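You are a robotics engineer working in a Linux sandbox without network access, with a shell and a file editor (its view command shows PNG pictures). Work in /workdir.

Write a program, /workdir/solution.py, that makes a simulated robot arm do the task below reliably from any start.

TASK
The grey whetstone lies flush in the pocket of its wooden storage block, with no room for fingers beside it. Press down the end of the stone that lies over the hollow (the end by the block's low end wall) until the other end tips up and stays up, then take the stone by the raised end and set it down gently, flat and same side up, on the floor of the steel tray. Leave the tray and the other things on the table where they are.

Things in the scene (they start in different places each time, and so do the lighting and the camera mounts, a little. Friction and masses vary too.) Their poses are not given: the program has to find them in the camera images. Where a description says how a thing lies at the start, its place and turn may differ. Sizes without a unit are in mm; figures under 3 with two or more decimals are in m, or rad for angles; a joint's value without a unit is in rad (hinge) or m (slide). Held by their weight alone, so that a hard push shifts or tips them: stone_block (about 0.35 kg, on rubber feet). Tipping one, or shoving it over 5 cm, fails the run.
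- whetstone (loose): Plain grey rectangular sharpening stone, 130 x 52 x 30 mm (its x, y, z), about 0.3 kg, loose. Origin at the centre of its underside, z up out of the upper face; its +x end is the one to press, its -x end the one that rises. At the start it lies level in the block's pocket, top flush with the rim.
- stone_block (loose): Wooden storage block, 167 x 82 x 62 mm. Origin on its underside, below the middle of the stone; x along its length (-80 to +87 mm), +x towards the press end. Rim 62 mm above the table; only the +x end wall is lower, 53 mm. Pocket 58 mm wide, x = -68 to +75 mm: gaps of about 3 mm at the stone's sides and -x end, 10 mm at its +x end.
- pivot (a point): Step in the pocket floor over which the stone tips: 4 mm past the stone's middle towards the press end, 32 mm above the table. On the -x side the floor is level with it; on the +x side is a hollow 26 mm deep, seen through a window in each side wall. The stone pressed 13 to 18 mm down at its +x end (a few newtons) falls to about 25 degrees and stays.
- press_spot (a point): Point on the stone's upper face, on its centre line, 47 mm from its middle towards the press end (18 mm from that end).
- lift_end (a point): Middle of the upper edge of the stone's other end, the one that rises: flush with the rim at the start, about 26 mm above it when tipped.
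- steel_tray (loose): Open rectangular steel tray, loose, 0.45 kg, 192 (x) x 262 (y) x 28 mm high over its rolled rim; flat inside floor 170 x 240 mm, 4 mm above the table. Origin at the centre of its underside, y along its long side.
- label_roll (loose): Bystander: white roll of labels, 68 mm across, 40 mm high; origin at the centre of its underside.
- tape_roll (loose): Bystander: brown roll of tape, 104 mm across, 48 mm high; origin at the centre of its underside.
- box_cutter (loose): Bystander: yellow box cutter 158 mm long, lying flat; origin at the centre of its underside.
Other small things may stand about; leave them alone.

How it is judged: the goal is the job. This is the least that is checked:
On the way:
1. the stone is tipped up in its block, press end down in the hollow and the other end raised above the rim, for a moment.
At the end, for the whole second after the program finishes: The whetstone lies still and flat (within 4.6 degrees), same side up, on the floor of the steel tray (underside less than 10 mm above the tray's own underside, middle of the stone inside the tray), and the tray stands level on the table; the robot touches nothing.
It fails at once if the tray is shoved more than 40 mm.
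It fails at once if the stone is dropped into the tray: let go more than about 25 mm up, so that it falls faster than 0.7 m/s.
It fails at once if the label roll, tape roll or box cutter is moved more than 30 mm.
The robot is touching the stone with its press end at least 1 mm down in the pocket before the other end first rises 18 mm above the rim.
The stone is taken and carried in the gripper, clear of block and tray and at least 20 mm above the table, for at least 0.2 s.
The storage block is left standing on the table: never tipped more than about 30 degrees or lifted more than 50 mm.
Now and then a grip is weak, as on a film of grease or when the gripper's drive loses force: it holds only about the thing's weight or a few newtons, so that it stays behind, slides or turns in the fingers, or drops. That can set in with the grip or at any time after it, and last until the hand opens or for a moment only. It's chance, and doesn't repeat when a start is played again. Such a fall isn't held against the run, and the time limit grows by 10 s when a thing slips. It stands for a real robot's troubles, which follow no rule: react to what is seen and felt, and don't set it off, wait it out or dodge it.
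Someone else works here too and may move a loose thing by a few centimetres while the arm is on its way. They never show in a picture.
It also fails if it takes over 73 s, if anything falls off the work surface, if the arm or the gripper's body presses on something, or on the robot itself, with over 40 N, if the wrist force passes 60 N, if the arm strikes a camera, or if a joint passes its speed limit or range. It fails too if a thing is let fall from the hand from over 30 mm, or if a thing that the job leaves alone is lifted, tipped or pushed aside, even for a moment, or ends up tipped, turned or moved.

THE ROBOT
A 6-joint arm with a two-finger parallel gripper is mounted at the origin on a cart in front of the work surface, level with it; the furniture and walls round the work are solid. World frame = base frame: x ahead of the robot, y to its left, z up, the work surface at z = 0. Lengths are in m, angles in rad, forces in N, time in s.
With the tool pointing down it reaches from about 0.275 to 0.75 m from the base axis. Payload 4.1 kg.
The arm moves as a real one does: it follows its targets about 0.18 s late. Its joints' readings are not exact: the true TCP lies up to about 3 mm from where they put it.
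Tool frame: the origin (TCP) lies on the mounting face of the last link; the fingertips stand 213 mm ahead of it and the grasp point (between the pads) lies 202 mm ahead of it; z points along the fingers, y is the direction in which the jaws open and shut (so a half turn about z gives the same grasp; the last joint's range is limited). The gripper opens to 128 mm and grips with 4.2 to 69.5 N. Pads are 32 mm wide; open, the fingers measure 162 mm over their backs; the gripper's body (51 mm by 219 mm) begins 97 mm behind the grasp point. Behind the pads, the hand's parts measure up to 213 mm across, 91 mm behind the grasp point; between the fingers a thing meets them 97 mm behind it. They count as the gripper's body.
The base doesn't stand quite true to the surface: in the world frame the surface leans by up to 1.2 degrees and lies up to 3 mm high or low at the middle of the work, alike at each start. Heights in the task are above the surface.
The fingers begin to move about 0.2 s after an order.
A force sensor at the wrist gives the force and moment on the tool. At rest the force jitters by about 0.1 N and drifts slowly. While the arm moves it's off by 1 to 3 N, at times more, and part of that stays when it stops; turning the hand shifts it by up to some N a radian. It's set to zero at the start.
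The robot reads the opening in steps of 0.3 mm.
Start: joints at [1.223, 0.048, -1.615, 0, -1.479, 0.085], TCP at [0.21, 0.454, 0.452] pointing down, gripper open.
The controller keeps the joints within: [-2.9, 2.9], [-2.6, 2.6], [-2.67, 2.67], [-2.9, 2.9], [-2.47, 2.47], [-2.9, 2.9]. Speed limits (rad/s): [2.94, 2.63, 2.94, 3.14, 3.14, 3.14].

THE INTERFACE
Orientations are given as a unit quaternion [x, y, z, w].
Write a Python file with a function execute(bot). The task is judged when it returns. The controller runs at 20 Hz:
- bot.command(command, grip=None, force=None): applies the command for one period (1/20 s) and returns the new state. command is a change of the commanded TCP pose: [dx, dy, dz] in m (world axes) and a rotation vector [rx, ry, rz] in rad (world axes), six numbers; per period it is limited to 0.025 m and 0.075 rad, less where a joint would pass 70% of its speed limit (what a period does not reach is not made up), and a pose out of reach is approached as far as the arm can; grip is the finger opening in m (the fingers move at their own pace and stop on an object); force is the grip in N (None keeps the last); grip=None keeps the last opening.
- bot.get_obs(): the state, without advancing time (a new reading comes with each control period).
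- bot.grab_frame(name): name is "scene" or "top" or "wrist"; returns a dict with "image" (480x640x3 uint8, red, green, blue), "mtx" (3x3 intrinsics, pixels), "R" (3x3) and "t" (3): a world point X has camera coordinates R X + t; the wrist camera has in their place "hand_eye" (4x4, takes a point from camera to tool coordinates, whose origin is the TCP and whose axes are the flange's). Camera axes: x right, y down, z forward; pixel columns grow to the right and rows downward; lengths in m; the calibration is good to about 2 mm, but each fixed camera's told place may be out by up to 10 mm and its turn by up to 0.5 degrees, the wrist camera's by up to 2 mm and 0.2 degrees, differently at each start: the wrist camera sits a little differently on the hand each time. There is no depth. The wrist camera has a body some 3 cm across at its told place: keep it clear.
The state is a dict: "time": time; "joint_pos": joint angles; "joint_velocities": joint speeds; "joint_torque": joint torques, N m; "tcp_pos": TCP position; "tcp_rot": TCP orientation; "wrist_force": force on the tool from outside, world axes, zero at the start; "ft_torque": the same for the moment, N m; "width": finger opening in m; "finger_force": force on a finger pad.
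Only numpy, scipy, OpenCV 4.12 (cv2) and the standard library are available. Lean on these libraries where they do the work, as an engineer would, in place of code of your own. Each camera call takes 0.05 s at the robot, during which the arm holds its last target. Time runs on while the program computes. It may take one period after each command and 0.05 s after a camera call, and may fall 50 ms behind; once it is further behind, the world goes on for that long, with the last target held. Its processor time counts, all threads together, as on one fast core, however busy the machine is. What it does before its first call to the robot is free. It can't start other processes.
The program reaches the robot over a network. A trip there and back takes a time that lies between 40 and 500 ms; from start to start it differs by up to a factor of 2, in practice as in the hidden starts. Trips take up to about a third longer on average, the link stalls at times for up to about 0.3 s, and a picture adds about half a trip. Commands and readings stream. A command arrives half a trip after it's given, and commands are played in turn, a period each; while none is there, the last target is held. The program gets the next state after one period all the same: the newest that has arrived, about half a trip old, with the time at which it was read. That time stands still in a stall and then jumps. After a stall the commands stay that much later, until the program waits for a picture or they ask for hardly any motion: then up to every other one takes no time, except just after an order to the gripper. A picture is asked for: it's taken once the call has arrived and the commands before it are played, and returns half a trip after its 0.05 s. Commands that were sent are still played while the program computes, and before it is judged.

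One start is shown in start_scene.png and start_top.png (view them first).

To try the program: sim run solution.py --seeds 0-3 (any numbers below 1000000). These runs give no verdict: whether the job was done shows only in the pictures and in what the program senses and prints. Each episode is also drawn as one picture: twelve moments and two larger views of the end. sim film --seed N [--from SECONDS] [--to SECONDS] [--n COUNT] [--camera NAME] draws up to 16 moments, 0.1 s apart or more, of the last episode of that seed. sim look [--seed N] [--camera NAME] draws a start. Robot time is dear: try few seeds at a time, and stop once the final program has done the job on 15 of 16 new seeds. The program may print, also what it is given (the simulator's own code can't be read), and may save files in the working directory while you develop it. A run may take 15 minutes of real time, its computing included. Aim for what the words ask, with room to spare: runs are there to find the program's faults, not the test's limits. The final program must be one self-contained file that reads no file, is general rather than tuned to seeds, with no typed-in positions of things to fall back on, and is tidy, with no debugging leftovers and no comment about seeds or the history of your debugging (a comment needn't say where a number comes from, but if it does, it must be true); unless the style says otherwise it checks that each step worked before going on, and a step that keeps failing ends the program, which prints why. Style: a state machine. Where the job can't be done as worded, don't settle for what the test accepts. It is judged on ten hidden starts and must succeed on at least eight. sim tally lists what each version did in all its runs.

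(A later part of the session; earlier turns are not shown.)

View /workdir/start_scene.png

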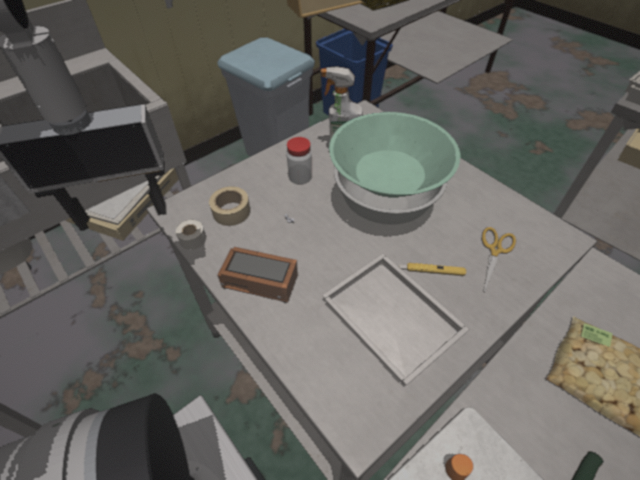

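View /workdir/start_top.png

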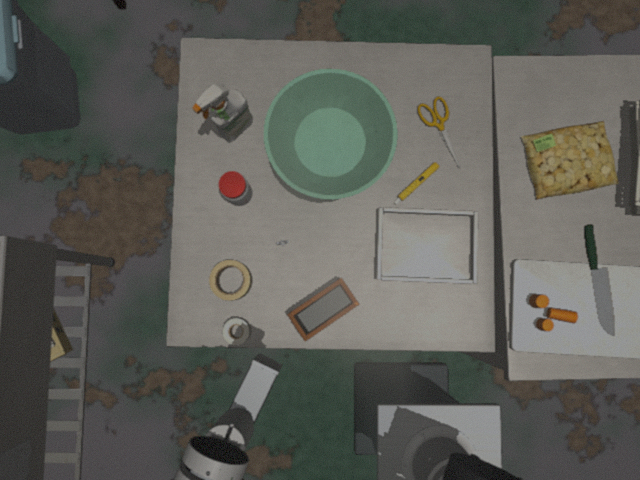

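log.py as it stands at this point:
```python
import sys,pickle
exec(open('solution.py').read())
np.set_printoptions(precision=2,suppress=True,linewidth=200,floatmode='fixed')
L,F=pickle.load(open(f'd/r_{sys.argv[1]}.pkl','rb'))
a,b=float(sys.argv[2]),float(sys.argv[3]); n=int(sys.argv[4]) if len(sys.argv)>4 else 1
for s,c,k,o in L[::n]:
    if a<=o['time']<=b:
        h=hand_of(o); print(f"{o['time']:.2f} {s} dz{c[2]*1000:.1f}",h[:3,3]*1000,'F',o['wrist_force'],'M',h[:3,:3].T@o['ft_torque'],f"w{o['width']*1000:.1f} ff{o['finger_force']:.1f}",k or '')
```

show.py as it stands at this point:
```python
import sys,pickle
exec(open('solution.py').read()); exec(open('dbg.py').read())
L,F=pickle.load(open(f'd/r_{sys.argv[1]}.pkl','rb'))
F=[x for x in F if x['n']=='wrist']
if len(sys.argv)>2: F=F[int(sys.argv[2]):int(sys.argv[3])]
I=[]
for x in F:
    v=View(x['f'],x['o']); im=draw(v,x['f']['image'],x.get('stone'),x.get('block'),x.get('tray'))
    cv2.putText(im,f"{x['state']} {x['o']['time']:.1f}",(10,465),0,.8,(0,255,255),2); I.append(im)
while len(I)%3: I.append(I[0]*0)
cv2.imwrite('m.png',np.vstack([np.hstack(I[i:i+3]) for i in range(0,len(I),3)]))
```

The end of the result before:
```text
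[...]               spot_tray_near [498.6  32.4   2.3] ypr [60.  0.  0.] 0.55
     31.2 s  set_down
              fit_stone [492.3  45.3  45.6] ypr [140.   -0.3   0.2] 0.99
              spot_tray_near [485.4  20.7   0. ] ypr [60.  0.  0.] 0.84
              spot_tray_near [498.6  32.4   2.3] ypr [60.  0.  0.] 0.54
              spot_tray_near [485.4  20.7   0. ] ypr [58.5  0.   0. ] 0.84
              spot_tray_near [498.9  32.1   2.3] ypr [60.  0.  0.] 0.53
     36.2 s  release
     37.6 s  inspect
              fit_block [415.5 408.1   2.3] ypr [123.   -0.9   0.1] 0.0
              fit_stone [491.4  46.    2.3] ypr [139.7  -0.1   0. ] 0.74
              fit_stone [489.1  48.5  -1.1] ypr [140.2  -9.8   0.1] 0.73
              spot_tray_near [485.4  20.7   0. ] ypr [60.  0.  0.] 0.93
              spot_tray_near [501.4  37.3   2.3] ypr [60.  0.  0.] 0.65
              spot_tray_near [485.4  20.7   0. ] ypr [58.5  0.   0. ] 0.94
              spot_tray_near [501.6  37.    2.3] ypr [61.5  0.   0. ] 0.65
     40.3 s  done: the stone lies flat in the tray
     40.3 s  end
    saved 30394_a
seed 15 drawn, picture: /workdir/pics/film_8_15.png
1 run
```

```bash
cd /workdir; python3 log.py 30394_a 11 15.3 2;  python3 log.py 30394_a 19.8 23 3; python3 log.py 30394_a 33 37 2; python3 show.py 30394_a; cp d/r_30394_a.pkl d/s15.pkl
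```

View /workdir/m.png

```text
11.09 press dz0.0 [398.11 428.46  77.30] F [-0.74 -0.31  0.50] M [ 0.01 -0.45  0.02] w0.6 ff0.0 
11.21 press dz-0.1 [397.99 429.17  77.20] F [-0.30 -0.16  1.10] M [ 0.04 -0.46  0.03] w0.6 ff0.0 
11.31 press dz-0.3 [397.77 429.72  76.69] F [-0.22 -0.67  1.08] M [ 0.02 -0.44  0.02] w0.6 ff0.0 
11.40 press dz-0.5 [397.39 430.20  75.72] F [-0.04 -0.95  0.37] M [ 0.02 -0.47  0.03] w0.6 ff0.0 
11.51 press dz-0.6 [396.95 430.59  74.52] F [ 0.10 -0.84  0.91] M [ 0.02 -0.47  0.02] w0.6 ff0.0 
11.58 press dz-0.2 [396.73 430.83  73.89] F [ 0.09 -0.54  0.85] M [ 0.01 -0.46  0.01] w0.6 ff0.0 
11.66 press dz-0.4 [396.58 431.12  73.44] F [-0.23 -0.72  0.77] M [ 0.02 -0.47  0.01] w0.6 ff0.0 
11.81 press dz-0.3 [396.20 431.99  72.40] F [ 0.12 -0.74  0.39] M [ 0.00 -0.47  0.02] w0.6 ff0.0 
11.90 press dz-0.4 [395.89 432.42  71.55] F [-0.22 -0.51  1.11] M [ 0.00 -0.45  0.01] w0.6 ff0.1 
12.00 press dz-0.4 [395.57 432.84  70.70] F [-0.48 -0.31  1.06] M [ 0.04 -0.48  0.03] w0.6 ff0.2 
12.09 press dz-0.3 [395.38 433.13  70.17] F [-0.41 -0.18  0.80] M [ 0.04 -0.48  0.02] w0.6 ff0.2 
12.18 press dz-0.2 [395.18 433.52  69.61] F [-0.22 -0.69  0.94] M [ 0.02 -0.45  0.03] w0.6 ff0.1 
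12.29 press dz-0.7 [394.75 434.10  68.48] F [-0.33 -0.58  0.77] M [ 0.03 -0.44  0.03] w0.6 ff0.1 
12.39 press dz-0.6 [394.41 434.54  67.52] F [0.10 0.05 1.28] M [ 0.05 -0.43  0.02] w0.6 ff0.1 
12.51 press dz-0.2 [394.14 434.91  66.77] F [-0.22 -0.46  0.90] M [ 0.03 -0.44  0.03] w0.6 ff0.0 
12.61 press dz-0.3 [393.90 435.39  66.17] F [-0.23 -0.42  0.85] M [ 0.03 -0.43  0.02] w0.6 ff0.0 
12.69 press dz-0.4 [393.64 435.89  65.46] F [-0.03 -0.74  0.71] M [ 0.03 -0.45  0.03] w0.6 ff0.0 
12.81 press dz-0.2 [393.24 436.38  64.37] F [ 0.15 -0.25  0.22] M [ 0.01 -0.46  0.03] w0.6 ff0.0 
12.91 press dz-0.4 [392.98 436.71  63.64] F [ 0.16 -0.53  0.29] M [ 0.02 -0.45  0.02] w0.6 ff0.0 
12.99 press dz-0.3 [392.78 437.06  63.12] F [ 0.05 -0.71  0.48] M [ 0.01 -0.45  0.00] w0.6 ff0.0 
13.10 press dz-0.3 [392.53 437.53  62.41] F [ 0.11 -0.55  0.86] M [ 0.01 -0.46  0.02] w0.6 ff0.0 
13.20 press dz-0.4 [392.23 438.06  61.60] F [-0.02 -0.19  1.05] M [ 0.01 -0.46  0.02] w0.6 ff0.0 
13.29 press dz0.0 [391.91 438.47  60.74] F [ 0.09 -0.54  0.27] M [ 0.01 -0.47  0.03] w0.6 ff0.0 
13.41 press dz0.0 [391.59 438.84  59.86] F [-0.28 -0.34  0.41] M [ 0.03 -0.46  0.04] w0.6 ff0.0 
13.47 press dz0.0 [391.45 439.10  59.45] F [-0.07 -0.31  0.42] M [ 0.01 -0.44  0.00] w0.6 ff0.0 
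13.59 press dz-0.6 [391.23 439.45  58.89] F [-0.19 -0.17  0.17] M [ 0.01 -0.46  0.01] w0.6 ff0.0 
13.71 press dz-0.6 [391.18 439.52  58.72] F [-0.33 -0.34  0.17] M [ 0.02 -0.46  0.02] w0.6 ff0.0 
13.81 press dz-0.0 [391.18 439.54  58.73] F [-0.30 -0.52  0.47] M [-0.00 -0.45  0.02] w0.6 ff0.0 
13.89 press dz-0.0 [391.21 439.62  58.69] F [-0.27 -0.44  0.37] M [ 0.03 -0.45  0.02] w0.6 ff0.0 
14.01 press dz-0.3 [391.12 440.01  58.06] F [-0.31 -0.05  0.32] M [ 0.01 -0.46  0.02] w0.6 ff0.0 
14.06 press dz0.0 [391.01 440.15  57.52] F [-0.28  0.05  0.74] M [ 0.01 -0.46  0.01] w0.6 ff0.0 
14.19 press dz-0.6 [390.73 440.18  56.35] F [-0.63 -0.39  0.22] M [ 0.02 -0.46  0.03] w0.6 ff0.0 
14.30 press dz-0.2 [390.70 440.34  56.03] F [-0.34 -0.43  0.18] M [ 0.01 -0.47  0.03] w0.6 ff0.0 
14.40 press dz0.0 [390.68 440.54  55.82] F [-0.32 -0.29  0.17] M [ 0.01 -0.46  0.02] w0.6 ff0.0 
14.51 press dz0.0 [390.59 440.87  55.19] F [-0.12 -0.28  0.52] M [ 0.01 -0.46  0.02] w0.6 ff0.0 
14.60 press dz0.0 [390.41 441.02  54.37] F [-0.15 -0.16  0.36] M [ 0.02 -0.46  0.00] w0.6 ff0.0 
14.71 press dz0.0 [390.28 441.02  53.75] F [-0.33 -0.07  0.43] M [ 0.02 -0.45  0.01] w0.6 ff0.0 
14.80 press dz0.0 [390.28 441.06  53.68] F [-0.12 -0.12  0.58] M [ 0.01 -0.45  0.01] w0.6 ff0.0 
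14.88 press dz1.3 [390.29 441.07  53.67] F [-0.23 -0.30  0.50] M [ 0.01 -0.46  0.02] w0.6 ff0.0 
14.99 press dz5.6 [390.28 441.07  53.66] F [-0.13 -0.19  0.42] M [ 0.02 -0.46  0.02] w0.6 ff0.0 
15.10 press dz7.3 [390.25 441.00  53.60] F [-0.07 -0.14  0.60] M [ 0.02 -0.45  0.02] w0.6 ff0.0 
15.15 press dz5.6 [390.23 440.99  53.59] F [ 0.02 -0.20  0.46] M [ 0.00 -0.45  0.00] w0.6 ff0.0 
15.28 press dz1.3 [388.77 440.51  56.24] F [ 0.35 -0.80 -0.57] M [ 0.01 -0.46  0.01] w0.6 ff0.0 
19.80 grasp dz-0.8 [431.60 384.42  95.43] F [-0.64 -0.08  1.00] M [ 0.02 -0.26  0.02] w70.1 ff0.0 
19.94 grasp dz0.0 [432.40 382.66  87.79] F [-0.73 -0.17  0.80] M [ 0.01 -0.27  0.01] w70.1 ff0.0 
20.10 grasp dz0.0 [433.13 381.60  82.26] F [0.05 0.46 0.12] M [ 0.02 -0.27 -0.00] w70.1 ff0.0 
20.24 grasp dz-0.6 [433.58 381.53  80.53] F [-0.02 -0.26  0.45] M [ 0.01 -0.29  0.00] w70.1 ff0.0 
20.40 grasp dz-0.0 [433.82 381.74  80.30] F [0.21 0.03 0.38] M [ 0.01 -0.27  0.01] w70.1 ff0.0 
20.52 grasp dz-0.1 [433.96 381.78  79.94] F [ 0.12 -0.07  0.81] M [ 0.03 -0.28  0.01] w70.1 ff0.0 
20.68 grasp dz-0.6 [433.88 381.19  78.32] F [-0.31 -0.36  0.57] M [ 0.03 -0.26  0.03] w70.1 ff0.0 
20.83 grasp dz-0.2 [433.86 380.98  77.67] F [ 0.16 -0.52  0.57] M [ 0.03 -0.29  0.03] w70.1 ff0.0 
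20.95 grasp dz-0.0 [434.11 381.18  77.49] F [-0.31 -0.70  0.87] M [ 0.04 -0.28  0.03] w70.1 ff0.0 
21.13 grasp dz-0.6 [434.15 380.70  75.81] F [-0.39 -0.79 -0.01] M [ 0.02 -0.26  0.01] w70.1 ff0.0 
21.28 grasp dz-0.3 [434.12 380.46  75.06] F [ 0.09 -0.61  0.56] M [ 0.01 -0.26  0.02] w70.1 ff0.0 
21.42 grasp dz-0.0 [434.40 380.70  74.91] F [ 0.15 -0.53  0.57] M [ 0.03 -0.29  0.02] w70.1 ff0.0 
21.60 grasp dz-0.5 [434.46 380.23  73.23] F [ 0.24 -0.41  0.13] M [ 0.03 -0.28  0.01] w70.1 ff0.0 
21.73 grasp dz0.0 [434.40 379.95  72.48] F [ 0.12 -0.25  0.50] M [ 0.00 -0.27  0.03] w70.1 ff0.0 
21.88 grasp dz0.0 [434.65 380.18  72.37] F [-0.17  0.01  0.62] M [ 0.02 -0.27  0.01] w70.1 ff0.0 
22.02 grasp dz0.0 [434.64 380.00  71.85] F [-0.41 -0.26  0.58] M [ 0.02 -0.27  0.03] w70.1 ff0.0 {'grip': 0.0, 'force': 60.0}
22.18 grasp dz0.0 [434.62 379.93  71.66] F [-0.31 -0.33  0.59] M [ 0.02 -0.27  0.02] w70.1 ff0.0 
22.34 grasp dz0.0 [434.63 379.94  71.66] F [-0.17 -0.27  0.73] M [ 0.02 -0.27  0.02] w70.1 ff0.0 
22.50 grasp dz0.0 [434.63 379.95  71.66] F [-0.21 -0.39  0.62] M [ 0.05 -0.26  0.03] w57.0 ff0.0 
22.64 grasp dz0.0 [434.79 379.89  71.68] F [-0.10 -0.67  0.77] M [ 0.02 -0.22  0.10] w51.7 ff59.9 
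22.79 grasp dz0.0 [434.76 379.84  71.68] F [-0.89 -1.08  1.13] M [-0.17 -0.14 -0.14] w51.7 ff30.6 
22.93 lift dz1.5 [434.76 379.83  71.67] F [-0.79 -1.14  0.95] M [-0.16 -0.15 -0.13] w51.7 ff30.0 
33.03 set_down dz-0.3 [529.95  11.82  65.66] F [-0.26  0.28 -3.01] M [0.01 0.53 0.00] w51.7 ff60.0 
33.14 set_down dz-1.3 [529.83  11.82  65.54] F [-0.21  0.11 -2.85] M [ 0.01  0.53 -0.00] w51.7 ff60.0 
33.23 set_down dz-2.2 [529.75  11.82  65.40] F [-0.02  0.00 -2.59] M [ 0.01  0.53 -0.01] w51.7 ff60.0 
33.31 set_down dz-2.7 [529.78  11.81  65.21] F [-0.31 -0.18 -2.69] M [ 0.02  0.52 -0.00] w51.7 ff60.0 
33.43 set_down dz-2.8 [530.07  11.80  63.89] F [-0.09  0.31 -2.12] M [ 0.00  0.52 -0.01] w51.7 ff60.0 
33.52 set_down dz-2.5 [530.16  11.85  61.24] F [-0.23 -0.21 -1.92] M [ 0.02  0.54 -0.00] w51.7 ff60.0 
33.62 set_down dz-1.8 [529.90  11.84  57.08] F [-0.83 -1.16 -2.24] M [0.04 0.52 0.01] w51.7 ff60.0 
33.73 set_down dz-0.8 [529.30  11.84  51.09] F [-0.83 -0.48 -2.36] M [0.01 0.52 0.01] w51.7 ff60.0 
33.84 set_down dz0.0 [529.34  11.83  45.71] F [-0.45 -0.42 -3.61] M [0.02 0.54 0.02] w51.7 ff60.0 
33.93 set_down dz0.0 [529.32  11.84  41.55] F [ 0.16 -0.42 -3.85] M [0.01 0.51 0.02] w51.7 ff60.0 
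34.04 set_down dz0.0 [529.16  11.83  37.89] F [-0.26 -0.45 -3.21] M [0.03 0.54 0.01] w51.7 ff60.0 
34.14 set_down dz0.0 [529.19  11.83  36.44] F [-0.40 -0.60 -2.82] M [0.03 0.54 0.01] w51.7 ff60.0 
34.23 set_down dz-0.6 [529.51  11.83  36.30] F [-0.36 -0.40 -2.53] M [0.03 0.54 0.02] w51.7 ff60.0 
34.26 set_down dz-0.6 [529.57  11.83  36.30] F [-0.65 -0.33 -2.19] M [ 0.05  0.55 -0.01] w51.7 ff60.0 
34.26 set_down dz0.0 [529.57  11.83  36.30] F [-0.65 -0.33 -2.19] M [ 0.05  0.55 -0.01] w51.7 ff60.0 
34.54 set_down dz-0.0 [529.72  11.83  36.28] F [-0.27 -0.29 -2.65] M [0.03 0.54 0.02] w51.7 ff60.0 
34.61 set_down dz-0.0 [529.73  11.83  36.28] F [-0.38 -0.47 -2.53] M [0.02 0.53 0.00] w51.7 ff60.0 
34.61 set_down dz0.0 [529.73  11.83  36.28] F [-0.38 -0.47 -2.53] M [0.02 0.53 0.00] w51.7 ff60.0 
34.84 set_down dz-0.3 [530.11  11.87  35.33] F [ 0.04 -0.71 -2.75] M [0.02 0.52 0.02] w51.7 ff60.0 
34.89 set_down dz-0.1 [529.92  11.87  34.77] F [ 0.02 -0.12 -3.14] M [ 0.01  0.53 -0.01] w51.7 ff60.0 
35.01 set_down dz-0.6 [529.51  11.85  33.83] F [-0.31 -0.05 -2.84] M [-0.00  0.53  0.00] w51.7 ff60.0 
35.13 set_down dz-0.2 [529.70  11.84  33.51] F [-0.46 -0.09 -2.56] M [0.02 0.53 0.01] w51.7 ff60.0 
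35.17 set_down dz-0.1 [529.79  11.84  33.36] F [-0.35 -0.16 -2.94] M [0.02 0.53 0.01] w51.7 ff60.0 
35.33 set_down dz-0.6 [529.79  11.80  32.26] F [-0.78 -0.37 -2.60] M [0.02 0.57 0.01] w51.7 ff60.0 
35.43 set_down dz-0.5 [529.56  11.87  31.43] F [-0.00 -0.07 -2.89] M [ 0.02  0.53 -0.01] w51.7 ff60.0 
35.54 set_down dz-0.3 [529.51  11.85  30.96] F [-0.08 -0.06 -2.65] M [ 0.02  0.54 -0.01] w51.7 ff60.0 
35.63 set_down dz-0.1 [529.68  11.85  30.78] F [-0.05  0.15 -2.72] M [ 0.01  0.53 -0.01] w51.7 ff60.0 
35.74 set_down dz-0.2 [529.86  11.82  30.16] F [-0.03 -0.44 -2.59] M [ 0.00  0.53 -0.01] w51.7 ff60.0 
35.80 set_down dz-0.5 [529.78  11.81  29.63] F [ 0.04  0.15 -2.59] M [ 0.01  0.53 -0.01] w51.7 ff60.0 
35.93 set_down dz-0.4 [529.53  11.86  28.60] F [ 0.03 -0.43 -0.97] M [0.05 0.40 0.00] w51.7 ff60.0 
36.04 set_down dz-0.2 [529.60  11.85  28.37] F [-0.30 -0.22 -0.34] M [-0.06  0.20 -0.04] w51.7 ff60.0 
36.12 set_down dz-0.1 [529.66  11.84  28.14] F [-0.49 -0.46  0.81] M [-0.20  0.06 -0.09] w51.7 ff60.0 
36.20 release dz0.0 [529.73  11.82  27.77] F [-0.34 -1.41  2.42] M [-0.28  0.03 -0.12] w51.7 ff60.0 {'grip': np.float64(0.06999999999999999), 'force': 30}
36.20 release dz0.0 [529.73  11.82  27.77] F [-0.34 -1.41  2.42] M [-0.28  0.03 -0.12] w51.7 ff60.0 
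36.20 release dz0.0 [529.73  11.82  27.77] F [-0.34 -1.41  2.42] M [-0.28  0.03 -0.12] w51.7 ff60.0 
36.53 release dz0.0 [529.98  11.76  26.35] F [ 0.65 -3.67  8.67] M [-0.48 -0.39 -0.18] w51.7 ff60.0 
36.62 release dz0.0 [530.02  11.78  26.25] F [-0.34 -1.21  2.26] M [-0.14 -0.08 -0.07] w51.7 ff30.0 
36.74 release dz0.0 [529.81  11.83  26.42] F [ 0.78 -0.94  1.69] M [0.15 0.21 0.05] w51.7 ff30.0 
36.83 release dz0.0 [529.37  11.91  26.89] F [-0.68 -0.22  0.80] M [0.03 0.25 0.00] w55.3 ff0.0 
36.92 release dz0.0 [529.26  11.93  27.40] F [-0.64 -0.06  0.77] M [ 0.02  0.26 -0.02] w67.6 ff0.0
```

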